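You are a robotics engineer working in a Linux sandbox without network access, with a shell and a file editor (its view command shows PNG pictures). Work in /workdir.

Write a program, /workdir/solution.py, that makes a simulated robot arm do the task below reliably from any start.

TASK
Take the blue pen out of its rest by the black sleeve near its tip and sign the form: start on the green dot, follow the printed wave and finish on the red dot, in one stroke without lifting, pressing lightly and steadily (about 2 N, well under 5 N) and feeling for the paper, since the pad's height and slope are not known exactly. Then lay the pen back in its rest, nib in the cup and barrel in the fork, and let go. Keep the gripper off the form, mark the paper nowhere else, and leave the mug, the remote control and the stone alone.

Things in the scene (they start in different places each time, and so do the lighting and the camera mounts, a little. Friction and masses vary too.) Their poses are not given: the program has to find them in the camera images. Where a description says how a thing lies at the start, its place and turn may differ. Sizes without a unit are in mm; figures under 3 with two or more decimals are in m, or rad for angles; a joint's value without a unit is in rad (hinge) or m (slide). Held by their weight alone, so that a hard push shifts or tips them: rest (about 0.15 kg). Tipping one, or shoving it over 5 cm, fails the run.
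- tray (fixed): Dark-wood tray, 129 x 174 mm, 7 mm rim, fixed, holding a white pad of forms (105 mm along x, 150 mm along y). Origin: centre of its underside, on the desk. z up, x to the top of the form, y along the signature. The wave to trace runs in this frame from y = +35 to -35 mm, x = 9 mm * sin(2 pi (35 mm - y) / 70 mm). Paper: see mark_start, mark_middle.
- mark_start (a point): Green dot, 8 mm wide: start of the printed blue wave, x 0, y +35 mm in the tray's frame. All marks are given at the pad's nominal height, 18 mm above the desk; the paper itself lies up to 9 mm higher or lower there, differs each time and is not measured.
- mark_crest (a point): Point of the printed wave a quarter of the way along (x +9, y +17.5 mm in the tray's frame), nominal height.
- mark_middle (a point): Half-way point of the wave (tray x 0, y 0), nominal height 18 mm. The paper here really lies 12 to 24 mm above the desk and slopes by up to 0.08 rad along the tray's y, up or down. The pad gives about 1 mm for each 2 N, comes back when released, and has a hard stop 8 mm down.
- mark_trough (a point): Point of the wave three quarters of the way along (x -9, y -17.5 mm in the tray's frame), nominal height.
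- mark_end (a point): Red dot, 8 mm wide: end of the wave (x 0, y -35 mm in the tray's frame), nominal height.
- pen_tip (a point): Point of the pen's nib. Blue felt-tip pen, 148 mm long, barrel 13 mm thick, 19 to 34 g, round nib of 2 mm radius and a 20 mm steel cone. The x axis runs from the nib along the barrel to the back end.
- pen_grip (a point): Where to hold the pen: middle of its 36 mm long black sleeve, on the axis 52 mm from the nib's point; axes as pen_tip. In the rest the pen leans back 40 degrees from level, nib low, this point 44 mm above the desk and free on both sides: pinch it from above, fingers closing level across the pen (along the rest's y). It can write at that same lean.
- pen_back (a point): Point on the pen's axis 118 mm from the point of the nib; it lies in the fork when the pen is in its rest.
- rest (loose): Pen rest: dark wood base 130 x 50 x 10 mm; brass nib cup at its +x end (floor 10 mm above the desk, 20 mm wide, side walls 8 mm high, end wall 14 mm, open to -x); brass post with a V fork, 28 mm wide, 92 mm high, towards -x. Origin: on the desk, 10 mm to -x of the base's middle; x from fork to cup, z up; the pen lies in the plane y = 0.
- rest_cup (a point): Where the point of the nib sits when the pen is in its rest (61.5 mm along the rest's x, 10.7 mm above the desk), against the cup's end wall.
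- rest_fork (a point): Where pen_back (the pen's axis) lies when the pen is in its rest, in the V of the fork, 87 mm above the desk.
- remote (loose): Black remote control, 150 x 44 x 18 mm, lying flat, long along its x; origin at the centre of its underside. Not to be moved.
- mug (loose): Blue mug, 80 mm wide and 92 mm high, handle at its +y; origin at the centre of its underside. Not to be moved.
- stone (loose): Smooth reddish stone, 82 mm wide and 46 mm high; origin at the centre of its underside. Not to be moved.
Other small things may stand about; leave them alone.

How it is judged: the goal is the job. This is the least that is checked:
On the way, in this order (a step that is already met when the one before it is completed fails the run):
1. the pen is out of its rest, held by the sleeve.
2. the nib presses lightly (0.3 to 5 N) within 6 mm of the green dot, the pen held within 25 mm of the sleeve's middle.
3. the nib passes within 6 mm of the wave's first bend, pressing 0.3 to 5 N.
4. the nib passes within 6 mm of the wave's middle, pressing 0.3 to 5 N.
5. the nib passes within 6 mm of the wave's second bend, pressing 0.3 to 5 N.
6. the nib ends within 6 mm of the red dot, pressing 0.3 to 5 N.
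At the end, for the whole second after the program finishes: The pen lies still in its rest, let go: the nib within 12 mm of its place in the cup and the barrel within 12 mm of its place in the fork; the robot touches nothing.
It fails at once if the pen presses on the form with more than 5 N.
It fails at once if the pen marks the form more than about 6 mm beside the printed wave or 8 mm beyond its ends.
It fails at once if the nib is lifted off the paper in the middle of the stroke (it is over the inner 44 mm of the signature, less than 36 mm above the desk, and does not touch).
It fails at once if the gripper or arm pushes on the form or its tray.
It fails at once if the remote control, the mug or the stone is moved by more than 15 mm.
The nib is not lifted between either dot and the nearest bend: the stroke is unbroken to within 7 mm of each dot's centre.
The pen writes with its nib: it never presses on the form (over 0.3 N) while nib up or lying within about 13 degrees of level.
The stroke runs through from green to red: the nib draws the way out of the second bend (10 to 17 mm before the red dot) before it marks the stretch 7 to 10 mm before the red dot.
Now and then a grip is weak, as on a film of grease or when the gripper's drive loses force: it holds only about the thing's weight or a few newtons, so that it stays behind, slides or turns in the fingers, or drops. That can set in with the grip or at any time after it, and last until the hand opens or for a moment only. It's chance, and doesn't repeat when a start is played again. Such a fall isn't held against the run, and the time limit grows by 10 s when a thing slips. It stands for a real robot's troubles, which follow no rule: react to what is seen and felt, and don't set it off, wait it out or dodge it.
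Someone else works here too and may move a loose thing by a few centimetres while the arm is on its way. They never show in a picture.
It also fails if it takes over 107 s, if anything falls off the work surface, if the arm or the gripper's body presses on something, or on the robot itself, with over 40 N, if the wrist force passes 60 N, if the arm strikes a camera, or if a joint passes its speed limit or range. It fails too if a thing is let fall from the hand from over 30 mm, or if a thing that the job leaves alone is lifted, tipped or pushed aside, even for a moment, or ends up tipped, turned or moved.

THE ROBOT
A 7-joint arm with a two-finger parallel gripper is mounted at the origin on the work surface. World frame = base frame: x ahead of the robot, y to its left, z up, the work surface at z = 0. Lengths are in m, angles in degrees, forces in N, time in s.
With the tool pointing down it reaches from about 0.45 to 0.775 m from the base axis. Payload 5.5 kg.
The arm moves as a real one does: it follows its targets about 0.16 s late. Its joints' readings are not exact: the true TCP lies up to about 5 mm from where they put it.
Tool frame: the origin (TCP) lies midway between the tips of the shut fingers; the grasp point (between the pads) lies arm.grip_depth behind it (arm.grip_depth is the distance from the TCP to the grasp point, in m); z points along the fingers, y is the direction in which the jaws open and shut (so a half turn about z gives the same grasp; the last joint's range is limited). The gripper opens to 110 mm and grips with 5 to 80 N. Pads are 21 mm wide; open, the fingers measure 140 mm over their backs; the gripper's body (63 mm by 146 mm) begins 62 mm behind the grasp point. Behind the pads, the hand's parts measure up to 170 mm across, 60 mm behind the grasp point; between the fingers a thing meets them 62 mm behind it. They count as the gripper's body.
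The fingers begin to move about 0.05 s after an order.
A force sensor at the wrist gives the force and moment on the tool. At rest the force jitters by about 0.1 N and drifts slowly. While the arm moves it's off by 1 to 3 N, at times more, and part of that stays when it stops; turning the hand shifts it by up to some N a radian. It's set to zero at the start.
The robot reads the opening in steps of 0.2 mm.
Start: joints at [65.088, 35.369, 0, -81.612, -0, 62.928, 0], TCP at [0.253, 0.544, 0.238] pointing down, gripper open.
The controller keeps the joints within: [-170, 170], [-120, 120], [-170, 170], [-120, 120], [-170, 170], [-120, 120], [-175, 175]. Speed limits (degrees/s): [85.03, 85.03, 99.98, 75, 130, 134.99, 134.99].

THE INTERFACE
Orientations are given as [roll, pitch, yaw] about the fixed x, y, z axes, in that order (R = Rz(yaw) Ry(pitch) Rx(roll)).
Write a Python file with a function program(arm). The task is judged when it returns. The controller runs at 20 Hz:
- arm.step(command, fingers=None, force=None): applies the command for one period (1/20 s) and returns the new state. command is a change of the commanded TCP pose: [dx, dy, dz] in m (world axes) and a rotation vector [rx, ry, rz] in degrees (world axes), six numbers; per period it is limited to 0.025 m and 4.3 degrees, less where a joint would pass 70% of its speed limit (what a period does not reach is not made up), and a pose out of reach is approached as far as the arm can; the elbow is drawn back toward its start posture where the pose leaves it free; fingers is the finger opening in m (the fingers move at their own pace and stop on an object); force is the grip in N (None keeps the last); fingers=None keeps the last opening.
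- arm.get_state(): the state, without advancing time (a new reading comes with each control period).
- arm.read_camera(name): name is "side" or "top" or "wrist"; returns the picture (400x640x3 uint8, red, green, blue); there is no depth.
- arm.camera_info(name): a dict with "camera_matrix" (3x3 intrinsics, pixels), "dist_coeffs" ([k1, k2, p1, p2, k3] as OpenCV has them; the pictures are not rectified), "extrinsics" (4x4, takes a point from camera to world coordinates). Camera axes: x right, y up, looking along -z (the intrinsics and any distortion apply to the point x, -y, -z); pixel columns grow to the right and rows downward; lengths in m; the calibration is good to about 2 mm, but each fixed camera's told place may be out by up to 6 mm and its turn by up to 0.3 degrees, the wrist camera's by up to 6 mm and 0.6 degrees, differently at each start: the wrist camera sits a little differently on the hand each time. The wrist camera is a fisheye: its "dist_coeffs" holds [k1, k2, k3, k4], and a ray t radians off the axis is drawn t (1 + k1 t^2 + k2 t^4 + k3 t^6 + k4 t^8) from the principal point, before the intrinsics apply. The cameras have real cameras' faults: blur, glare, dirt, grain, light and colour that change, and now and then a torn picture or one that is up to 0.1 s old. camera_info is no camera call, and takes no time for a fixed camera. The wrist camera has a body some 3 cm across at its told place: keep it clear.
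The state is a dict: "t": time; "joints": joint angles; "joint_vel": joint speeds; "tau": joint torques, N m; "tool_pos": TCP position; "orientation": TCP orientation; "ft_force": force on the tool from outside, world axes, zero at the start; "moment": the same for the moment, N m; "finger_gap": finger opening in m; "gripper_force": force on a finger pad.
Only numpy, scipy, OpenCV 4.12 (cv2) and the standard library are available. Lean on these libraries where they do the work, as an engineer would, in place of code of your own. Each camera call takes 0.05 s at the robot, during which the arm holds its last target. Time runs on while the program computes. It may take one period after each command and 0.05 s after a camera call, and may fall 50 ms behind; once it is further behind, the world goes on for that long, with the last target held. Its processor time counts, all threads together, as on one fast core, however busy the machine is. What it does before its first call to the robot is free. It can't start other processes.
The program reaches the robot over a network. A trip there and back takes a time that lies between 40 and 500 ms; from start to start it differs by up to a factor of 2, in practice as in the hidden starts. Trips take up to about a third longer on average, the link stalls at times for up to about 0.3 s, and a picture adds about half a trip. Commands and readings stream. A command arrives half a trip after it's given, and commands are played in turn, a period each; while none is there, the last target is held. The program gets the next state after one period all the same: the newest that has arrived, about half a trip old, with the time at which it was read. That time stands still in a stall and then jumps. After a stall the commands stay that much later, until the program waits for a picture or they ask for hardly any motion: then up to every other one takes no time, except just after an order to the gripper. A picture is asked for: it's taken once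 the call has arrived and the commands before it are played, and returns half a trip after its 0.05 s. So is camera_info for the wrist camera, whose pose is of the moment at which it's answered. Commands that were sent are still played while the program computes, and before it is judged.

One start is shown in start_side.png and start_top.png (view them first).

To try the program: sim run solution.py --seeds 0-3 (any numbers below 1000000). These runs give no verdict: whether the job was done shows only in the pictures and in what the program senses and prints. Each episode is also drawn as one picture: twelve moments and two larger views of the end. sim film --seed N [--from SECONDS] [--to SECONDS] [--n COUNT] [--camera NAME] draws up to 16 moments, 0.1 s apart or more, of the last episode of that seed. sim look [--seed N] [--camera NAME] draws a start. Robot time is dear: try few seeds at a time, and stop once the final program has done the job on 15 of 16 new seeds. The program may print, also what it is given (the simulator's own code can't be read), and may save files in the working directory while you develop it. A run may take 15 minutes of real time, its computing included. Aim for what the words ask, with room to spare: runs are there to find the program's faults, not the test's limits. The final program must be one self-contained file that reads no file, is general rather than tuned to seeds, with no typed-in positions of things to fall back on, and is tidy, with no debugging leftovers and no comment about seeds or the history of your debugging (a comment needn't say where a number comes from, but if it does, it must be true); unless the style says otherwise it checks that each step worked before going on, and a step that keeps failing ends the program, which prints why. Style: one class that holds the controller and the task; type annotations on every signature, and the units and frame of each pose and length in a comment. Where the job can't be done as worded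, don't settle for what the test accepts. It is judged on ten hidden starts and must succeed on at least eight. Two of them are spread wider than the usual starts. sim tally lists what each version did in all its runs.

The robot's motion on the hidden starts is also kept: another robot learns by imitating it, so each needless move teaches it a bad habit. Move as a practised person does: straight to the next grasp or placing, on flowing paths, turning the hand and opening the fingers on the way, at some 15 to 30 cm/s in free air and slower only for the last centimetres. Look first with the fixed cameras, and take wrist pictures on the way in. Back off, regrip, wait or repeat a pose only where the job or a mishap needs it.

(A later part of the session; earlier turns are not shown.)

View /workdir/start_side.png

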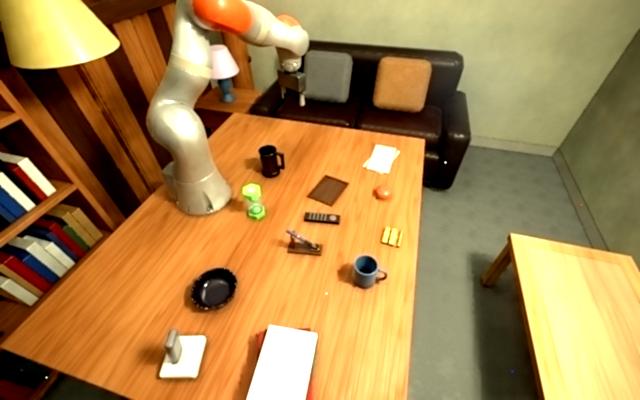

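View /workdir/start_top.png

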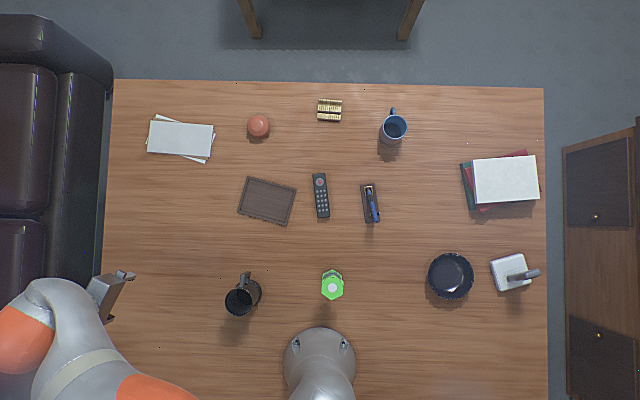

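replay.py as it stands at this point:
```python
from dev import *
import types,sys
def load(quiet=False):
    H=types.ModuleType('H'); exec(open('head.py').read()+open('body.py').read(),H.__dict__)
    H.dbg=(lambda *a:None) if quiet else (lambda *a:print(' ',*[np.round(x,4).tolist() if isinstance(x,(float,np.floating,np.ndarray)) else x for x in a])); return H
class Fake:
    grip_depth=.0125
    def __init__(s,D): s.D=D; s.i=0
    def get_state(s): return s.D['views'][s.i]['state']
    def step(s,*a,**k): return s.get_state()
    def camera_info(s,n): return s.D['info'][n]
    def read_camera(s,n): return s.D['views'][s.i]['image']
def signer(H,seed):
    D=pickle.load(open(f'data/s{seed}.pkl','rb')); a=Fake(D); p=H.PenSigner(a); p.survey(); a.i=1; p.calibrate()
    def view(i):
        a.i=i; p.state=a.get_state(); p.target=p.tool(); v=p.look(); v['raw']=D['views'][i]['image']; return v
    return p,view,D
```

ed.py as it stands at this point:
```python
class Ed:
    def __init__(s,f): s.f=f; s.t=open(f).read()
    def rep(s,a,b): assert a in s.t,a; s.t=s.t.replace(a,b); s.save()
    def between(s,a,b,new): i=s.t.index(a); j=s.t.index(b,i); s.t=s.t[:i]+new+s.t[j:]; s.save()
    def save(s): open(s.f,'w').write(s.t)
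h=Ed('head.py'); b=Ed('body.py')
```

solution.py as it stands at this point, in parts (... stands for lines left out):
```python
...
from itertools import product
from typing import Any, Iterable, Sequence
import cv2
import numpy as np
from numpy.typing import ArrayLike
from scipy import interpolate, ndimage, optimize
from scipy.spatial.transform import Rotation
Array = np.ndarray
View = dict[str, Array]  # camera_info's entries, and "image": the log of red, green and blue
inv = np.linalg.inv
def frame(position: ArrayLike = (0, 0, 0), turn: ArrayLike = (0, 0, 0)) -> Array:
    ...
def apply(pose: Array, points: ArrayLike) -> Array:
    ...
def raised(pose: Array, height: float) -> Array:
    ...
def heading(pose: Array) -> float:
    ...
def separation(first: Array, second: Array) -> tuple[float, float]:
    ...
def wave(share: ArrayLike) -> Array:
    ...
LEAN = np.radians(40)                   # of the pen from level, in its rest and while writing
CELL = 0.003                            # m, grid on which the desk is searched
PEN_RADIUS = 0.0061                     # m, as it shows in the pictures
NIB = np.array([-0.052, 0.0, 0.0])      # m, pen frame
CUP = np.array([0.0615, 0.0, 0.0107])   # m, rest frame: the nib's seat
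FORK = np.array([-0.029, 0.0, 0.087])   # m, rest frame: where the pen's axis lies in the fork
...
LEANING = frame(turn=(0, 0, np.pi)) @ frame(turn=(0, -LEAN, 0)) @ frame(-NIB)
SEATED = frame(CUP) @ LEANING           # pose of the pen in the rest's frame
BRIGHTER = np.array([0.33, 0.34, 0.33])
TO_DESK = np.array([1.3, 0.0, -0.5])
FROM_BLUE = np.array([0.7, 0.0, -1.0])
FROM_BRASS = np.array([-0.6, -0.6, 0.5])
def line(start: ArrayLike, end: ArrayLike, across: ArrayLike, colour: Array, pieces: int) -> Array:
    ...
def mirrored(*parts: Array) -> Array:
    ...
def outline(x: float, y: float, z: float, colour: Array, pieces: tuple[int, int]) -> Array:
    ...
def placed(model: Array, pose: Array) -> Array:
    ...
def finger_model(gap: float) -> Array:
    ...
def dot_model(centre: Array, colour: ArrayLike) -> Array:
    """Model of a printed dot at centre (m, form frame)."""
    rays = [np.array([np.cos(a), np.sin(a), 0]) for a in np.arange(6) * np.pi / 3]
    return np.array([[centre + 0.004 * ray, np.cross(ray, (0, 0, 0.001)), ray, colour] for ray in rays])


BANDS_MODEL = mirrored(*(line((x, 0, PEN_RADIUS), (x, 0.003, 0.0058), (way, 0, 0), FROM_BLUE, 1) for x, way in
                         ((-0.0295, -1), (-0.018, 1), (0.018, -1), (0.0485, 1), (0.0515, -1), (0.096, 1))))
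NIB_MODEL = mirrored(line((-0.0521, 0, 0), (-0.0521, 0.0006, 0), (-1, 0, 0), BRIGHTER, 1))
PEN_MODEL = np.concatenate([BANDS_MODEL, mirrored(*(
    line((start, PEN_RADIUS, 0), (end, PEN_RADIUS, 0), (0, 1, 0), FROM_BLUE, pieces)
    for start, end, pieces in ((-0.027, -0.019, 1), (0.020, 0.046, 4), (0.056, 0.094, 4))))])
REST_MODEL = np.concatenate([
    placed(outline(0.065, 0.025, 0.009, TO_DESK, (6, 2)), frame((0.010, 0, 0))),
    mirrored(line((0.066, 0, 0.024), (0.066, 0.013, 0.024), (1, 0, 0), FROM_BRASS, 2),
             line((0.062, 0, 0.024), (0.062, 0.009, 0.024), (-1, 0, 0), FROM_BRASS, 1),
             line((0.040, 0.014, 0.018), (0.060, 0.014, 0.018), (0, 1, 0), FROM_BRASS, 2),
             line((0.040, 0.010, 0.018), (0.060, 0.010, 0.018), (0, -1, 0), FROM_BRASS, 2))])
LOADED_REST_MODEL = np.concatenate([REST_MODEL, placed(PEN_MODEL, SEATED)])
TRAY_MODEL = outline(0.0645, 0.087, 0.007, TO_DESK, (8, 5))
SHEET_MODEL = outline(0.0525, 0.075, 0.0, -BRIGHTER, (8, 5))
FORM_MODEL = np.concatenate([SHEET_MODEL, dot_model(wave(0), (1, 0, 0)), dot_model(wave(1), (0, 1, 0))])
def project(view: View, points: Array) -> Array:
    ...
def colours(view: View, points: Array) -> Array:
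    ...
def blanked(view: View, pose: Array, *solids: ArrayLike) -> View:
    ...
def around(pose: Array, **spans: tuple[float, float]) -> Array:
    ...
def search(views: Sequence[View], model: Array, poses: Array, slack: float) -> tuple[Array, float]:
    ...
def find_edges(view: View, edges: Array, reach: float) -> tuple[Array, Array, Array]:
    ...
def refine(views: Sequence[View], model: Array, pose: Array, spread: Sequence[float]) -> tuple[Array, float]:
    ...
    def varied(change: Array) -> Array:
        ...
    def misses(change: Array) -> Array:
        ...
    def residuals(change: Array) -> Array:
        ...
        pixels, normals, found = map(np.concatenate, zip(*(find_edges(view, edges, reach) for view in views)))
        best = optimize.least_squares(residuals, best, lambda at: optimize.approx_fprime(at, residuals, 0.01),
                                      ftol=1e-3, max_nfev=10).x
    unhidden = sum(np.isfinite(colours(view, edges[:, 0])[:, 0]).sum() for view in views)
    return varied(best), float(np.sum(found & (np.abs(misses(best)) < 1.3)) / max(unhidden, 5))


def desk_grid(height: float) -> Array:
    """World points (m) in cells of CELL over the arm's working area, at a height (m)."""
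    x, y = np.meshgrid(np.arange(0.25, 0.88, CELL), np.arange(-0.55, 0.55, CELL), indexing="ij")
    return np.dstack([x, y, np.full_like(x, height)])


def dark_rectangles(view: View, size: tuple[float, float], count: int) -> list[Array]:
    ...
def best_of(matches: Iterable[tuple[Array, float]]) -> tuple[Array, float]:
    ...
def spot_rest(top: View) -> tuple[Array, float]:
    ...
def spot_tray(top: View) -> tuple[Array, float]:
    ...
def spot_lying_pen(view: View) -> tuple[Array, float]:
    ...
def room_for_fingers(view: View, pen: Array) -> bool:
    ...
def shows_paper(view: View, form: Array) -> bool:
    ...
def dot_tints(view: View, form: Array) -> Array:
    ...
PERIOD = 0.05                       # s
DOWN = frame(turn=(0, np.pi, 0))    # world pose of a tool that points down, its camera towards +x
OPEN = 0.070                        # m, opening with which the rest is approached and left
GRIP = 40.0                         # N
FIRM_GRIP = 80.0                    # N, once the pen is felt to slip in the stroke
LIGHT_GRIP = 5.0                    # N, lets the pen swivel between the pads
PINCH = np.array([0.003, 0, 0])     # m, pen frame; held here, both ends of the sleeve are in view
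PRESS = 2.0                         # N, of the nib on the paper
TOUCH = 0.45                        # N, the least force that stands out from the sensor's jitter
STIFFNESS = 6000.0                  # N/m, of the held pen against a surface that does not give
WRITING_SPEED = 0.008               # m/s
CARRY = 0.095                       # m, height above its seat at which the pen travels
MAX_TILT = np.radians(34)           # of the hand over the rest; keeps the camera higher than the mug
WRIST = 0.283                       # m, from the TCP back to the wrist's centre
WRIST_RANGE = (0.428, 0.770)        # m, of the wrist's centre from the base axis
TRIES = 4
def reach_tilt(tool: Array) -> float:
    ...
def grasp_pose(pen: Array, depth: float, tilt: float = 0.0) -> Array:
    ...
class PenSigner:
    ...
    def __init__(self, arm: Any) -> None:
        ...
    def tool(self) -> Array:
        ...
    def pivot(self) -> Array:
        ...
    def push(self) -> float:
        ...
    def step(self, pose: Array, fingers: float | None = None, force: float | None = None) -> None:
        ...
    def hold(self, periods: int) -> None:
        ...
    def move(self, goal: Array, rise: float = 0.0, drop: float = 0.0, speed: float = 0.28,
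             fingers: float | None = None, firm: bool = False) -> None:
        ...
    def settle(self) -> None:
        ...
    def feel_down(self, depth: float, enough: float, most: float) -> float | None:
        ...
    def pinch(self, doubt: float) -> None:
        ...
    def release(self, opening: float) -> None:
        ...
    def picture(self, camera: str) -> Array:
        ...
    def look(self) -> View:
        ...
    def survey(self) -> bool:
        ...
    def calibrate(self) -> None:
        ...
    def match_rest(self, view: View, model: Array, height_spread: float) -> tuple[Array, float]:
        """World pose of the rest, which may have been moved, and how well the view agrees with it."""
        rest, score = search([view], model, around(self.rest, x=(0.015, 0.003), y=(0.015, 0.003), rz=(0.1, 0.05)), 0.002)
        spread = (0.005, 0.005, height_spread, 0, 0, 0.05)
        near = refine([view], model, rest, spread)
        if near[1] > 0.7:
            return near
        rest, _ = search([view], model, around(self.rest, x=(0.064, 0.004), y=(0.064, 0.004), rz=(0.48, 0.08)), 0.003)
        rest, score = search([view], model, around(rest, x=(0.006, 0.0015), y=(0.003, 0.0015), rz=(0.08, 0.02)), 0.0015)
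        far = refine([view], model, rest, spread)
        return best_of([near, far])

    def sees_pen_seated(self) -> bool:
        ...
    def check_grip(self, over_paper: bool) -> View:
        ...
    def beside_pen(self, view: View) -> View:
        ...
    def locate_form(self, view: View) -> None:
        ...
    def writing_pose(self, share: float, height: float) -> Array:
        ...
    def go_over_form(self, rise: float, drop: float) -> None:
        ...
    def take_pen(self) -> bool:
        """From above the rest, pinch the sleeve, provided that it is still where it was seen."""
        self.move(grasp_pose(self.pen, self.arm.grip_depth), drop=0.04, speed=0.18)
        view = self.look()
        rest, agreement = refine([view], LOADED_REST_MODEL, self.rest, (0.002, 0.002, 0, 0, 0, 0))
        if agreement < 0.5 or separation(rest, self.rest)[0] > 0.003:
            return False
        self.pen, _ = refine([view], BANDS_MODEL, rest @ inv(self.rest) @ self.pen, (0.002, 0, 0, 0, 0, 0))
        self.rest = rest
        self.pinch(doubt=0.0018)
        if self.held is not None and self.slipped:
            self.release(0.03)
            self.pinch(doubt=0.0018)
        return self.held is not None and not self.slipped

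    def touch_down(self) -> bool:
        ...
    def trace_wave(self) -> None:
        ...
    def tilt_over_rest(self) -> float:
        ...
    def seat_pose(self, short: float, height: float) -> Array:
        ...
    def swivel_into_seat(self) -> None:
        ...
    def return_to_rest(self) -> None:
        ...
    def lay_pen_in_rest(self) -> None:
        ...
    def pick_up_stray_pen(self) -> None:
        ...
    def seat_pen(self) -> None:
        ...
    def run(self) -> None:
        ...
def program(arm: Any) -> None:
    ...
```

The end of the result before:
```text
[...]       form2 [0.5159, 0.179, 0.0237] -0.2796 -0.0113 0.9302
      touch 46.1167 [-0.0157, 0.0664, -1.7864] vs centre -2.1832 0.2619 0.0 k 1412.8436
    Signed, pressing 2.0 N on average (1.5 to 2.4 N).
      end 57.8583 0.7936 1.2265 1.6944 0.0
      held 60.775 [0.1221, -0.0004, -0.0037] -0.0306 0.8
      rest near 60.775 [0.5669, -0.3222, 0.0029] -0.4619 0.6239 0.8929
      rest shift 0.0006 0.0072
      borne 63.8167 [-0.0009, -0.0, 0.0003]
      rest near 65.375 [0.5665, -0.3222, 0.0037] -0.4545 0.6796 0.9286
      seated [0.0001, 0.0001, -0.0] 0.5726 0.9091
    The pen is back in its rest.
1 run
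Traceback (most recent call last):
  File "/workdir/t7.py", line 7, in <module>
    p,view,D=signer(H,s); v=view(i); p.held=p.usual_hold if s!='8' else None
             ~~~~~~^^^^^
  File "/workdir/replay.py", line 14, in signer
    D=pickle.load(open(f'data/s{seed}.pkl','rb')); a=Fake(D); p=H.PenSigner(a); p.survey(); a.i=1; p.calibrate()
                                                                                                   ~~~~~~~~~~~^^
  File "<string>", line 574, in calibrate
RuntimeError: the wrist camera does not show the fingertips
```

```bash
cd /workdir; cat > t8.py <<'E'
from replay import *
H=load(1); rng=np.random.default_rng(0); bad=[0,0,0];n=0
for s in 'b0 b1 b2 b3 b4 b5 b6 b7 b9 10 15'.split():
    p,view,D=signer(H,s); view(2); p.sees_pen_seated(); R=p.rest
    for k in range(10):
        a=rng.uniform(0,6.28) if k>3 else k*np.pi; d=rng.uniform(.01,.055); w=rng.uniform(-.3,.3)*(k>5); W=R@H.frame((d*np.cos(a),d*np.sin(a),0),(0,0,w)); n+=1
        p.held=None; view(2); p.rest=W; ok=p.sees_pen_seated(); e=H.separation(R,p.rest)
        if not ok or e[0]>.003 or e[1]>.04: bad[0]+=1; print(s,'loaded',ok,e,a,d,w)
        v=view(len(D['views'])-2); p.held=p.usual_hold; p.rest=W; r,q=p.match_rest(p.beside_pen(v),H.REST_MODEL,0.); e=H.separation(R@H.frame(H.CUP),r@H.frame(H.CUP))
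        if q<=.5 or e[0]>.003 or e[1]>.05: bad[1]+=1; print(s,'empty',q,e,a,d,w)
        r,q=H.refine([view(3)],H.LOADED_REST_MODEL,W,(.002,.002,0,0,0,0))
        if q>=.5 and H.separation(r,W)[0]<.003: bad[2]+=1; print(s,'take missed',q,a,d,w)
print(bad,n)
E
python3 t8.py
```

```text
The grip has gone weak.
b0 take missed 0.59375 3.141592653589793 0.01184380857712876 -0.0
The grip has gone weak.
b1 take missed 0.59375 9.42477796076938 0.016079342726008507 0.0
The grip has gone weak.
The grip has gone weak.
The grip has gone weak.
b4 take missed 0.75 6.283185307179586 0.01182298200347956 0.0
The grip has gone weak.
b5 empty 0.6071428571428571 (0.008843589471164889, 0.0033679033331769077) 6.283185307179586 0.02297895464940447 -0.0
b5 empty 0.6538461538461539 (0.0012788972774285053, 0.08404214409473915) 6.023007596139937 0.026623198499125637 0.0
b5 empty 0.6538461538461539 (0.0014158470257404803, 0.08704198556362579) 3.729843986130697 0.0481731043723777 -0.0
The grip has gone weak.
b6 empty 0.7142857142857143 (0.014243373185399302, 0.007193134604992819) 6.283185307179586 0.027134672873990025 -0.0
b6 take missed 0.5 6.283185307179586 0.027134672873990025 -0.0
The grip has gone weak.
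b7 take missed 0.5 0.0 0.016356095060546423 0.0
b7 empty 0.7142857142857143 (0.013556227914071779, 0.0019172322750173778) 6.283185307179586 0.02780007728971942 0.0
The grip has gone weak.
b9 take missed 0.6666666666666666 3.141592653589793 0.017975203321359646 -0.0
The grip has gone weak.
10 take missed 0.65625 3.141592653589793 0.018875572628314085 0.0
10 take missed 0.625 9.42477796076938 0.01823244961040734 0.0
The grip has gone weak.
[0, 5, 8] 110
```

```bash
cd /workdir; python3 - <<'E'
from ed import *
h.rep('''             line((0.040, 0.014''','''             line((0.0365, 0.011, 0.018), (0.0365, 0.013, 0.018), (-1, 0, 0), FROM_BRASS, 1),
             line((0.040, 0.014''')
h.rep("(-1, 0, 0), FROM_BRASS, 1),\n             line((0.0365","(-1, 0, 0), FROM_BRASS, 2),\n             line((0.0365")
h.rep("def desk_grid(",'''def refine_rest(view: View, model: Array, rest: Array, spread: Sequence[float]) -> tuple[Array, float]:
    """As refine, for a world pose of the rest. Its long edges agree anywhere along it, so the rest must too."""
    rest, agreement = refine([view], model, rest, spread)
    _, crosswise = refine([view], model[model[:, 2, 1] == 0], rest, (0.0001, 0, 0, 0, 0, 0))
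    return rest, min(agreement, crosswise + 0.1)


def desk_grid(''')
h.rep("so the rest must too.","so the crosswise ones count apart.")
h.rep('''"""As refine, for a world pose of the rest. Its long edges agree anywhere along it, so the crosswise ones count apart."""''','''"""As refine, for a world pose of the rest; a shift along it shows only in its crosswise edges."""''')
h.rep("model[model[:, 2, 1] == 0]","model[np.abs(model[:, 2, 1]) < 0.5]")
b.rep("refine([view], model, rest, spread)","refine_rest(view, model, rest, spread)")
b.rep("refine([view], LOADED_REST_MODEL, self.rest,","refine_rest(view, LOADED_REST_MODEL, self.rest,")
E
sed -i 's/H.refine(\[view(3)\],/H.refine_rest(view(3),/; s/R=p.rest$/R=p.rest; print(s,"unmoved take",H.refine_rest(view(3),H.LOADED_REST_MODEL,R,(.002,.002,0,0,0,0))[1])/' t8.py; python3 t8.py | grep -v weak; cat head.py body.py | grep -v '^ *dbg(' > solution.py; awk 'length>118' solution.py; sed -n '/^PERIOD/,$p' solution.py
```

```text
b0 unmoved take 0.7666666666666666
b1 unmoved take 0.9166666666666666
b2 unmoved take 0.7666666666666666
b3 unmoved take 0.8055555555555556
b4 unmoved take 0.8055555555555556
b4 take missed 0.6555555555555556 6.283185307179586 0.01182298200347956 0.0
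b5 unmoved take 0.7222222222222222
b5 empty 0.6333333333333333 (0.0013421953432571233, 0.08552864571126181) 6.283185307179586 0.02297895464940447 -0.0
b5 empty 0.6333333333333333 (0.0013258273528327644, 0.08507955025895261) 6.023007596139937 0.026623198499125637 0.0
b5 empty 0.6 (0.0011850504519769613, 0.07958893533306854) 0.0625146418697935 0.026427077099122176 -0.25282197770061604
b5 empty 0.6 (0.0012827752767674751, 0.08419024782549522) 4.098419539394089 0.022323209436980074 0.12159124239587177
b6 unmoved take 0.9166666666666666
b7 unmoved take 0.8888888888888888
b9 unmoved take 0.7666666666666666
b9 take missed 0.6176470588235294 3.141592653589793 0.017975203321359646 -0.0
10 unmoved take 0.8888888888888888
10 take missed 0.5444444444444444 3.141592653589793 0.018875572628314085 0.0
15 unmoved take 0.9444444444444444
[0, 4, 3] 110
    return best_of(search([view], PEN_MODEL, around(frame(grid[at]), x=(0.04, 0.004), y=(0.003, 0.003), rz=(np.pi, 0.08))
        fingers = (list(product((-0.011, 0.011), (side * half, side * (half + 0.015)), (0, -0.075))) for side in (-1, 1))
        return blanked(dict(self.lens, image=image, extrinsics=self.tool() @ self.mount), self.tool(), *body, *fingers)
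        rest, score = search([view], model, around(self.rest, x=(0.015, 0.003), y=(0.015, 0.003), rz=(0.1, 0.05)), 0.002)
        rest, score = search([view], model, around(rest, x=(0.006, 0.0015), y=(0.003, 0.0015), rz=(0.08, 0.02)), 0.0015)
            seats = ((swing, rest @ frame(FORK, (0, 0, swing)) @ frame(-FORK) @ SEATED) for swing in np.arange(-3, 4) / 45)
            matches = ((swing, *search([view], PEN_MODEL, around(seat, x=(0.006, 0.001)), 0.001)) for swing, seat in seats)
PERIOD = 0.05                       # s
DOWN = frame(turn=(0, np.pi, 0))    # world pose of a tool that points down, its camera towards +x
OPEN = 0.070                        # m, opening with which the rest is approached and left
GRIP = 40.0                         # N
FIRM_GRIP = 80.0                    # N, once the pen is felt to slip in the stroke
LIGHT_GRIP = 5.0                    # N, lets the pen swivel between the pads
PINCH = np.array([0.003, 0, 0])     # m, pen frame; held here, both ends of the sleeve are in view
PRESS = 2.0                         # N, of the nib on the paper
TOUCH = 0.45                        # N, the least force that stands out from the sensor's jitter
STIFFNESS = 6000.0                  # N/m, of the held pen against a surface that does not give
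WRITING_SPEED = 0.008               # m/s
CARRY = 0.095                       # m, height above its seat at which the pen travels
MAX_TILT = np.radians(34)           # of the hand over the rest; keeps the camera higher than the mug
WRIST = 0.283                       # m, from the TCP back to the wrist's centre
WRIST_RANGE = (0.428, 0.770)        # m, of the wrist's centre from the base axis
TRIES = 4


def reach_tilt(tool: Array) -> float:
    """Tilt (rad, top towards the camera's side) that a world pose of the tool needs near the base.

    It keeps the wrist far enough out for the elbow to stay within its range.
    """
    wrist = apply(tool, (0, 0, -WRIST))[:2]
    radius = np.linalg.norm(wrist)
    outward = -tool[:2, 0] @ wrist / radius
    return float(np.clip(max(0.0, WRIST_RANGE[0] - radius) / WRIST * outward / max(outward ** 2, 0.1), -0.3, 0.3))


def grasp_pose(pen: Array, depth: float, tilt: float = 0.0) -> Array:
    """World pose of the tool, tilted (rad), with the TCP depth (m) past the sleeve of a pen's world pose."""
    level = frame(apply(pen, PINCH), (0, 0, heading(pen) + np.pi))
    tilt += reach_tilt(level @ frame(turn=(0, tilt, 0)) @ DOWN)
    return level @ frame(turn=(0, tilt, 0)) @ DOWN @ frame((0, 0, depth))


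class PenSigner:
    """Drives the arm through the task. A step that keeps failing raises RuntimeError."""

    def __init__(self, arm: Any) -> None:
        self.arm = arm
        self.state: dict[str, Any] = arm.get_state()
        self.target = self.tool()       # commanded world pose of the tool
        self.lens: View = {}            # calibration of the wrist camera
        self.mount = np.eye(4)          # pose of the wrist camera in the tool frame
        self.rest = np.eye(4)           # world pose
        self.form = np.eye(4)           # world pose
        self.pen = np.eye(4)            # world pose at which the pen was last seen or held
        self.held: Array | None = None  # pose of the pen in the tool frame, while it is held
        self.slipped = False            # whether the grip has given way since the pen was taken
        self.doubt = 0.0                # m, how far the nib's place in the hand may be out
        self.steeper = 0.0              # rad, added to the pen's lean where the form is near the base
        self.stiffness = STIFFNESS      # N/m, of the pen on the paper, erring on the stiff side
        self.tare = 0.0                 # N, upward force read while nothing is touched
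        # Pose of the pen in the tool frame when it is taken from its seat with the tool upright.
        self.usual_hold = frame((0, 0, -arm.grip_depth)) @ DOWN @ frame(-apply(LEANING, PINCH)) @ LEANING

    # ---- motion and touch

    def tool(self) -> Array:
        """World pose of the tool, as last read."""
        turn = Rotation.from_euler("xyz", self.state["orientation"], degrees=True)
        return frame(self.state["tool_pos"], turn.as_rotvec())

    def pivot(self) -> Array:
        """The point of the held pen's axis (m, pen frame) that lies between the pads."""
        return apply(inv(self.held), (0, 0, -self.arm.grip_depth)) * (1, 0, 0)

    def push(self) -> float:
        """Upward force (N) on the tool from what it touches."""
        return float(self.state["ft_force"][2]) - self.tare

    def step(self, pose: Array, fingers: float | None = None, force: float | None = None) -> None:
        """Command a world pose of the tool, an opening (m) and a grip (N) for one period."""
        turn = Rotation.from_matrix(pose[:3, :3] @ self.target[:3, :3].T).as_rotvec(degrees=True)
        self.state = self.arm.step([*(pose[:3, 3] - self.target[:3, 3]), *turn], fingers=fingers, force=force)
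        self.target = pose
        if self.held is not None:
            self.pen = self.tool() @ self.held
            if self.state["finger_gap"] < 0.008:
                print("The pen slipped out of the fingers.")
                self.held, self.slipped = None, True
            elif self.state["gripper_force"] < GRIP / 4 and not self.slipped:
                print("The grip has gone weak.")
                self.slipped = True

    def hold(self, periods: int) -> None:
        """Keep the target for some periods."""
        for _ in range(periods):
            self.step(self.target)

    def move(self, goal: Array, rise: float = 0.0, drop: float = 0.0, speed: float = 0.28,
             fingers: float | None = None, firm: bool = False) -> None:
        """Sweep round the base to a world pose of the tool at speed (m/s), opening to fingers (m).

        The path leaves upwards by about rise (m) and arrives from about drop (m) above. The arm
        brakes early if the pen is lost, or if the move needs a firm grip and that gives way.
        """
        knots = []
        for pose, height in zip([self.target] * 3 + [goal] * 3, (0, rise, rise, drop, drop, 0)):
            x, y, z = pose[:3, 3]
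            bearing = np.arctan2(y, x)
            turn = Rotation.from_matrix((frame(turn=(0, 0, -bearing)) @ pose @ DOWN)[:3, :3])
            knots.append([[np.hypot(x, y), bearing, z + height, *np.clip(turn.as_euler("ZYX"), -2.95, 2.95)]])
        path = interpolate.BPoly(knots, [0, 1])(np.linspace(0, 1, 200))
        strides = np.abs(np.diff(path, axis=0))
        strides[:, 1] *= path[1:, 0]
        # Reaching and turning have limits of their own, which keep the joints well within theirs.
        times = np.max([np.linalg.norm(strides[:, :3], axis=1) / speed, strides[:, 3] / 1.0,
                        (strides[:, 0] + WRIST * strides[:, 4]) / 0.15], axis=0)
        clock = np.r_[0, np.cumsum(times + 1e-9)]
        ramp = np.hanning(int(np.clip(40 * np.sqrt(clock[-1] * speed), 5, 13)))[1:-1]
        progress = np.cumsum(np.convolve(np.ones(int(clock[-1] / PERIOD) + 1), ramp))
        along = interpolate.make_interp_spline(clock / clock[-1], path, k=1)
        carrying, pace, done = self.held is not None, 1.0, 0.0
        for stride in np.diff(progress / progress[-1], prepend=0):
            if carrying and (self.held is None or (firm and self.slipped)):
                pace -= 0.17
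                if pace < 0:
                    return
            done += pace * stride
            radius, bearing, z, yaw, pitch, roll = along(done)
            turn = Rotation.from_euler("ZYX", (bearing + yaw, pitch, roll)).as_rotvec()
            self.step(frame((radius * np.cos(bearing), radius * np.sin(bearing), z), turn) @ DOWN, fingers)
            fingers = None

    def settle(self) -> None:
        """Let the arm arrive, and zero the force reading."""
        for _ in range(20):
            if separation(self.tool(), self.target)[0] < 0.0003:
                break
            self.hold(1)
        readings = []
        for _ in range(4):
            self.hold(1)
            readings.append(self.state["ft_force"][2])
        self.tare = float(np.mean(readings))

    def feel_down(self, depth: float, enough: float, most: float) -> float | None:
        """Lower the pen by up to depth (m) until it presses with enough force (N).

        Returns the stiffness felt (N/m), or None if nothing was met or the pen kept yielding.
        The target is never further ahead of the last reading than it takes to build up the most
        force allowed (N), so a slow or stalled link cannot make the pen press too hard.
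        """
        clear = halfway = self.target[2, 3]     # m, last world heights with no touch and with half the force
        lowest, lead = clear - depth, most / STIFFNESS
        heights, forces = [], []
        for _ in range(400):
            heights.append(self.state["tool_pos"][2])
            forces.append(self.push())
            height, force = np.mean(heights[-3:]), np.sum(forces[-3:]) / 3
            if force > enough:
                free = np.array(forces)[np.array(heights) > clear + 0.0007]
                self.tare += float(np.median(free[-60:])) if len(free) > 15 else 0.0
                return float((force - enough / 2) / max(halfway - height, 1e-5))
            clear = height if force < TOUCH else clear
            halfway = height if force < enough / 2 else halfway
            if self.slipped or clear < lowest or clear - height > 0.0012 * enough:
                break
            wanted = heights[-1] - lead + max(forces[-1], 0.0) / STIFFNESS
            self.step(raised(self.target, np.clip(wanted - self.target[2, 3], -lead / 5, lead / 20)))
        return None

    def pinch(self, doubt: float) -> None:
        """Close the fingers on the pen, seen to within doubt (m); self.held tells if they caught it."""
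        self.step(self.target, 0.0, GRIP)
        for _ in range(40):
            if self.state["finger_gap"] < 0.016:
                break
            self.hold(1)
        else:
            self.release(self.state["finger_gap"] + 0.015)
            return
        self.hold(4)
        # The pads centre the pen and square it up, so only its pitch and place between them remain.
        seen, usual = inv(self.tool()) @ self.pen, self.usual_hold
        pitch = np.arctan2(usual[2, 0], usual[0, 0]) - np.arctan2(seen[2, 0], seen[0, 0])
        for _ in range(8):
            if self.state["gripper_force"] > GRIP / 2:
                break
            self.hold(1)
        self.held = frame(seen[:3, 3] * (1, 0, 1), (0, pitch, 0)) @ frame(-usual[:3, 3]) @ usual
        self.slipped, self.doubt = False, doubt
        self.hold(1)

    def release(self, opening: float) -> None:
        """Open the fingers to opening (m) and wait until they are clear of the pen."""
        self.held = None
        self.step(self.target, opening)
        for _ in range(40):
            if self.state["finger_gap"] > 0.025:
                return
            self.hold(1)
        raise RuntimeError("the fingers do not open")

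    # ---- looking

    def picture(self, camera: str) -> Array:
        """A camera's picture, lightly smoothed, in log colours; the overhead one without its veil of glare."""
        image = cv2.GaussianBlur(self.arm.read_camera(camera).astype(np.float32), (0, 0), 0.7)
        if camera == "top":
            image -= 0.75 * cv2.blur(cv2.erode(image.min(2), np.ones((41, 41))), (41, 41))[..., None]
        return np.log(image + 15)

    def look(self) -> View:
        """Wrist view from the arm at rest, with the hand blanked out."""
        for _ in range(2):
            self.hold(4)
            image = self.picture("wrist")
            self.state = self.arm.get_state()
            distance, angle = separation(self.tool(), self.target)
            if distance < 0.0006 and angle < 0.003:
                break
        else:
            self.target = self.tool()
        half = self.state["finger_gap"] / 2
        fingers = (list(product((-0.011, 0.011), (side * half, side * (half + 0.015)), (0, -0.075))) for side in (-1, 1))
        body = (list(product((-0.0315,), (y, y + 0.0292), (-0.0745, -0.13))) for y in np.arange(5) * 0.0292 - 0.073)
        return blanked(dict(self.lens, image=image, extrinsics=self.tool() @ self.mount), self.tool(), *body, *fingers)

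    def survey(self) -> bool:
        """Find the rest and the tray from overhead, and say whether the paper shows."""
        info = self.arm.camera_info("top")
        for _ in range(TRIES):
            top = dict(info, image=self.picture("top"))
            (self.rest, rest_score), (tray, tray_score) = spot_rest(top), spot_tray(top)
            if rest_score > 0.4 and tray_score > 0.3:
                self.pen, self.form = self.rest @ SEATED, raised(tray, 0.018)
                return shows_paper(top, tray)
        raise RuntimeError("the overhead camera does not show the tray and the pen in its rest")

    def calibrate(self) -> None:
        """Find how the wrist camera sits on the hand, from where it sees the fingertips."""
        self.lens = self.arm.camera_info("wrist")
        model = finger_model(self.state["finger_gap"])
        for _ in range(TRIES):
            view = dict(self.lens, image=self.picture("wrist"))
            guesses = around(self.tool(), x=(0.009, 0.001), y=(0.009, 0.001), z=(0.006, 0.002))
            seen, agreement = refine([view], model, search([view], model, guesses, 0.001)[0],
                                     (0.004, 0.004, 0.004, 0, 0, 0.006))
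< truncated lines 268-304 >
...e(2):
            view = self.look()
            if self.held is None:
                return view
            expected = self.tool() @ self.held
            seen, agreement = refine([view], np.concatenate([BANDS_MODEL, *nib]), expected, spread)
            slide, turn = separation(expected, seen)
            if agreement > 0.6 and slide < 0.0015 and turn < 0.06:
                return view
        # A slide and a turn can look alike; of the two, the turn is the likelier.
        model = np.concatenate([PEN_MODEL, BANDS_MODEL, *nib])
        turns = around(expected @ frame(self.pivot()), ry=(1.4, 0.02)) @ frame(-self.pivot())
        matches = ((slide, *search([view], model, turns @ frame((slide, 0, 0)), 0.001))
                   for slide in np.arange(-0.03, 0.03, 0.0005))
        seen, score = best_of((pose, score - 4 * abs(slide)) for slide, pose, score in matches)
        seen, agreement = refine([view], model, seen, spread)
        print("The pen has moved in the fingers.")
        self.held, self.slipped = inv(self.tool()) @ seen, True
        return view

    def beside_pen(self, view: View) -> View:
        """The view with the pen blanked out, if it is held."""
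        if self.held is None:
            return view
        corners = [*product((-0.030, 0.096), (-0.007, 0.007), (0,)), *product((NIB[0],), (-0.002, 0.002), (0,))]
        return blanked(view, self.tool() @ self.held, corners)

    def locate_form(self, view: View) -> None:
        """Fit the paper's place, height and slope, and make sure that the wave lies open on it."""
        for _ in range(TRIES):
            view = self.beside_pen(view)
            guesses = around(self.form, x=(0.015, 0.003), y=(0.015, 0.003), z=(0.016, 0.008), rz=(0.06, 0.03))
            form, agreement = refine([view], FORM_MODEL, search([view], FORM_MODEL, guesses, 0.003)[0],
                                     (0.005, 0.005, 0.010, 0.06, 0.005, 0.05))
            start, end = dot_tints(view, form)
            if agreement > 0.6 and abs(start - end) > 0.15 and shows_paper(view, form):
                self.form = form if start > end else form @ frame(turn=(0, 0, np.pi))
                return
            view = self.look()
        raise RuntimeError("there is no paper to write on where the wave should be")

    # ---- signing

    def writing_pose(self, share: float, height: float) -> Array:
        """World pose of the tool with the nib at a world height (m) over a share of the wave."""
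        nib = frame((*apply(self.form, wave(share))[:2], height), (0, 0, heading(self.form)))
        hold = self.usual_hold if self.held is None else self.held
        return nib @ frame(turn=(0, self.steeper, 0)) @ LEANING @ inv(hold)

    def go_over_form(self, rise: float, drop: float) -> None:
        """Move to carrying height over the green dot (rise and drop in m, as for move)."""
        self.steeper = 0.0
        self.steeper = max((reach_tilt(self.writing_pose(share, 0)) for share in (0, 0.75, 1)), key=abs)
        self.move(self.writing_pose(0, CUP[2] + CARRY), rise, drop, firm=True)

    def take_pen(self) -> bool:
        """From above the rest, pinch the sleeve, provided that it is still where it was seen."""
        self.move(grasp_pose(self.pen, self.arm.grip_depth), drop=0.04, speed=0.18)
        view = self.look()
        rest, agreement = refine_rest(view, LOADED_REST_MODEL, self.rest, (0.002, 0.002, 0, 0, 0, 0))
        if agreement < 0.5 or separation(rest, self.rest)[0] > 0.003:
            return False
        self.pen, _ = refine([view], BANDS_MODEL, rest @ inv(self.rest) @ self.pen, (0.002, 0, 0, 0, 0, 0))
        self.rest = rest
        self.pinch(doubt=0.0018)
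        if self.held is not None and self.slipped:
            self.release(0.03)
            self.pinch(doubt=0.0018)
        return self.held is not None and not self.slipped

    def touch_down(self) -> bool:
        """Carry the pen to the green dot and set the nib on it; False if the grip gives way."""
        self.go_over_form(rise=CARRY, drop=0.0)
        if self.slipped:
            return False
        view = self.check_grip(over_paper=False)
        if self.slipped:
            return False
        self.locate_form(view)
        self.move(self.writing_pose(0, apply(self.form, wave(0))[2] + 0.012), speed=0.18, firm=True)
        view = self.check_grip(over_paper=True)
        if self.slipped:
            return False
        form, agreement = refine([self.beside_pen(view)], FORM_MODEL, self.form, (0.002, 0.002, 0.001, 0.01, 0, 0.01))
        if agreement > 0.7:
            self.form = form
        # The slope is only trusted once felt: the paper may lie anywhere from level to as seen.
        low, high = np.sort(apply(self.form, wave([0, 0.5]))[:, 2])
        self.move(self.writing_pose(0, high + 0.0035), speed=0.03)
        self.settle()
        for depth in (high - low + 0.0072, 0.002):
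            stiffness = self.feel_down(depth, 0.75 * PRESS, 1.3 * PRESS)
            if stiffness is not None:
                self.stiffness = float(np.clip(1.5 * stiffness, 2200, STIFFNESS))
                return True
            self.check_grip(over_paper=True)
            if self.slipped:
                break
        self.slipped = True
        return False

    def trace_wave(self) -> None:
        """Draw from the green dot to the red one, tracking the paper's height and slope by the force."""
        start = paper = apply(self.pen, NIB)[2] + self.push() / self.stiffness   # m, world height under the nib
        seen_climb = apply(self.form, wave(1))[2] - apply(self.form, wave(0))[2]  # m, from dot to dot
        fall = max(0.0, -seen_climb) + 0.0015   # m, the most that the paper can fall from dot to dot
        climb = 0.7 * seen_climb                # m, from dot to dot; corrected by what is felt
        trim = 0.0              # N, makes up for the arm's own give
        share = reached = 0.0   # of the wave: commanded, and as last read
        forces, grip, read_at, deadline = [], GRIP, self.state["t"], self.state["t"] + 35
        while reached < 0.997:
            if self.held is None or self.state["t"] > deadline:
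                raise RuntimeError("the stroke was broken off before the red dot")
            # Sinking further than the paper can explain means that the pen turns in the fingers:
            # grip harder, press less, and draw the hand back by as much as the nib swings out.
            sunk = max(0.0, start - paper - 0.0007 - fall * reached)
            press = max(0.8, PRESS - 1000 * sunk)
            if self.state["t"] > read_at:
                read_at = self.state["t"]
                nib = apply(self.pen, NIB)
                advance = (0.035 - apply(inv(self.form), nib)[1]) / 0.070 - reached
                reached += advance
                forces.append(self.push())
                surprise = nib[2] + forces[-1] / self.stiffness - paper
                paper += 0.25 * surprise + climb * advance
                climb = np.clip(climb + 250 * surprise * advance, -fall, 0.007)
                trim = np.clip(trim + 0.015 * (press - forces[-1]), -0.4, 0.4) if sunk == 0 else 0.0
            if share < reached + 0.08:
                speed = WRITING_SPEED * min(1.0, 0.3 + 6 * share, 0.3 + 20 * abs(1 - share))
                speed *= np.clip(self.push() / 0.7, 0.3, 1.0)
                share += speed * PERIOD * 0.001 / np.linalg.norm(wave(share + 0.001) - wave(share))
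            height = paper + climb * (share - reached) - (press + trim) / self.stiffness
            self.slipped |= sunk > 0
            tighten = self.slipped and grip < FIRM_GRIP
            grip = FIRM_GRIP if tighten else grip
            self.step(self.writing_pose(min(share, 1.005), height) @ frame((0.8 * sunk, 0, 0)),
                      force=grip if tighten else None)
        print(f"Signed, pressing {np.mean(forces):.1f} N on average ({min(forces):.1f} to {max(forces):.1f} N).")

    # ---- putting back

    def tilt_over_rest(self) -> float:
        """The most (rad) that the hand can tilt outwards over the rest."""
        room = WRIST_RANGE[1] - np.linalg.norm((self.rest @ SEATED)[:2, 3])
        return float(np.clip(room / WRIST, 0, MAX_TILT))

    def seat_pose(self, short: float, height: float) -> Array:
        """World pose of the tool with the held pen short (m) of its seat and a height (m) above it."""
        pen = self.rest @ frame((-short, 0, height)) @ SEATED
        if not self.slipped:
            return pen @ inv(self.held)
        # The hand makes up for only part of a large turn; the pen swivels through the remainder.
        pivot = self.pivot()
        turn = Rotation.from_matrix((inv(self.usual_hold) @ self.held)[:3, :3]).as_rotvec()[1]
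        tool = grasp_pose(pen @ frame(pivot - PINCH), 0.0, min(turn, self.tilt_over_rest()) if turn > 0.5 else 0.0)
        return tool @ frame(-apply(self.held, pivot))

    def swivel_into_seat(self) -> None:
        """Lower a slipped pen in a light grip, so that the fork and the base set its lean; slide it home."""
        home, over = self.seat_pose(0.003, 0.003), self.seat_pose(0.012, 0.04)
        if self.target[2, 3] > over[2, 3]:
            self.move(over, drop=0.02, speed=0.15)
            self.step(self.target, force=LIGHT_GRIP if self.state["gripper_force"] > GRIP / 2 else None)
            self.settle()
            while self.held is not None and self.target[2, 3] > home[2, 3] + 0.004:
                if self.push() > 3.0:
                    return
                self.step(raised(self.target, -0.0008))
        if self.held is not None and self.target[2, 3] > home[2, 3]:
            self.move(home, speed=0.025)
            self.hold(4)

    def return_to_rest(self) -> None:
        """Carry the pen to above the rest, and check the grip and where the rest is now."""
        above = self.seat_pose(0.0, CARRY)
        self.move(above, rise=max(0.0, above[2, 3] - self.target[2, 3]))
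        for _ in range(TRIES):
            view = self.check_grip(over_paper=False)
            if self.held is None:
                return
            rest, agreement = self.match_rest(self.beside_pen(view), REST_MODEL, 0.0)
            if agreement > 0.5:
                shift, turn = separation(self.rest @ frame(CUP), rest @ frame(CUP))
                if shift > 0.002 or turn > 0.05:
                    self.rest = rest
                return
        raise RuntimeError("the rest is not to be seen any more")

    def lay_pen_in_rest(self) -> None:
        """Carry the pen to the rest, lower it until it is borne, and let go."""
        distance, angle = separation(self.target, self.seat_pose(0.0, 0.0))
        if distance > 0.03 or angle > 0.1:
            self.return_to_rest()
        if self.held is not None and not self.slipped:
            self.move(self.seat_pose(self.doubt / 2, self.doubt), drop=0.05, speed=0.15)
            self.settle()
            self.feel_down(1.7 * self.doubt, TOUCH, 3.0)
        elif self.held is not None:
            self.swivel_into_seat()
        self.release(OPEN)

    def pick_up_stray_pen(self) -> None:
        """Find the pen near where it was lost and take it by the sleeve."""
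        radius, bearing = np.hypot(*self.pen[:2, 3]), np.arctan2(self.pen[1, 3], self.pen[0, 3])
        vantage = frame(turn=(0, 0, bearing)) @ frame((max(radius - 0.06, 0.46), 0, 0.22)) @ DOWN
        self.move(vantage, rise=0.05, fingers=0.11)
        view = self.look()
        pen, score = spot_lying_pen(view)
        if score < 0.3:
            return
        views = []
        for aside in (0.06, 0.0):
            self.move(frame((*pen[:2, 3], 0.13), (0, 0, heading(pen) + np.pi)) @ frame((-0.03, aside, 0)) @ DOWN)
            views.append(self.look())
        guesses = around(raised(pen, 0.012), x=(0.012, 0.004), y=(0.012, 0.004), z=(0.021, 0.007),
                         ry=(0.6, 0.15), rz=(0.12, 0.06))
        pen, agreement = refine(views, PEN_MODEL, search(views, PEN_MODEL, guesses, 0.003)[0],
                                (0.005, 0.005, 0.01, 0, 0.15, 0.05))
        self.pen = pen
        if agreement < 0.5:
            return
        lean = np.arcsin(pen[2, 0])
        if abs(lean - LEAN) < 0.08 and separation(pen, self.rest @ SEATED)[0] > 0.02:
            # Only the rest holds the pen at this lean, so this is where the rest now stands.
            self.rest = frame(apply(pen, NIB), (0, 0, heading(pen) + np.pi)) @ frame(-CUP)
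            return
        pen[2, 3] = max(pen[2, 3], self.rest[2, 3] + 0.005)
        if abs(lean) < 0.3 and not room_for_fingers(views[-1], pen):
            raise RuntimeError("the dropped pen lies too close to another thing to be picked up")
        # The hand tilts back here by what it cannot tilt forwards over the rest to restore the lean.
        tilt = np.clip(LEAN - lean - self.tilt_over_rest(), 0, 0.45)
        depth = np.clip(0.025 * np.sin(lean), 0.005, self.arm.grip_depth) - 0.0105 * np.sin(tilt)
        self.move(raised(grasp_pose(pen, depth, -tilt), 0.003), drop=0.06, speed=0.12, fingers=0.022)
        self.settle()
        self.slipped = False
        if self.feel_down(0.003, TOUCH, 1.5) is not None:
            self.move(raised(self.target, 0.001), speed=0.01)
        self.pinch(doubt=0.008)

    def seat_pen(self) -> None:
        """Wherever the pen is, end with the open hand above the rest and the pen seen lying in it."""
        for _ in range(TRIES):
            if self.held is not None:
                self.lay_pen_in_rest()
            above = raised(grasp_pose(self.rest @ SEATED, self.arm.grip_depth), CARRY)
            if np.linalg.norm((self.pen - above)[:2, 3]) < 0.1:
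                climb = above[2, 3] - self.target[2, 3]
                self.move(above, rise=max(0.0, 0.6 * climb), drop=max(0.0, -0.5 * climb), fingers=OPEN)
                if self.sees_pen_seated():
                    return
            self.pick_up_stray_pen()
        raise RuntimeError("the pen could not be brought to lie in its rest")

    def run(self) -> None:
        """The whole task. The pen goes back in its rest even if the signing fails."""
        paper_shows = self.survey()
        self.calibrate()
        if not paper_shows:
            self.go_over_form(rise=0.0, drop=0.06)
            self.locate_form(self.look())
        for _ in range(TRIES):
            self.seat_pen()
            try:
                if self.take_pen() and self.touch_down():
                    self.trace_wave()
                    break
            except RuntimeError as reason:
                print(f"Not signed: {reason}.")
                break
        else:
            print("Not signed: the pen could not be held firmly and set on the paper.")
        self.seat_pen()
        print("The pen is back in its rest.")


def program(arm: Any) -> None:
    """Entry point."""
    try:
        PenSigner(arm).run()
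    except RuntimeError as reason:
        print(f"Stopped: {reason}.")
```

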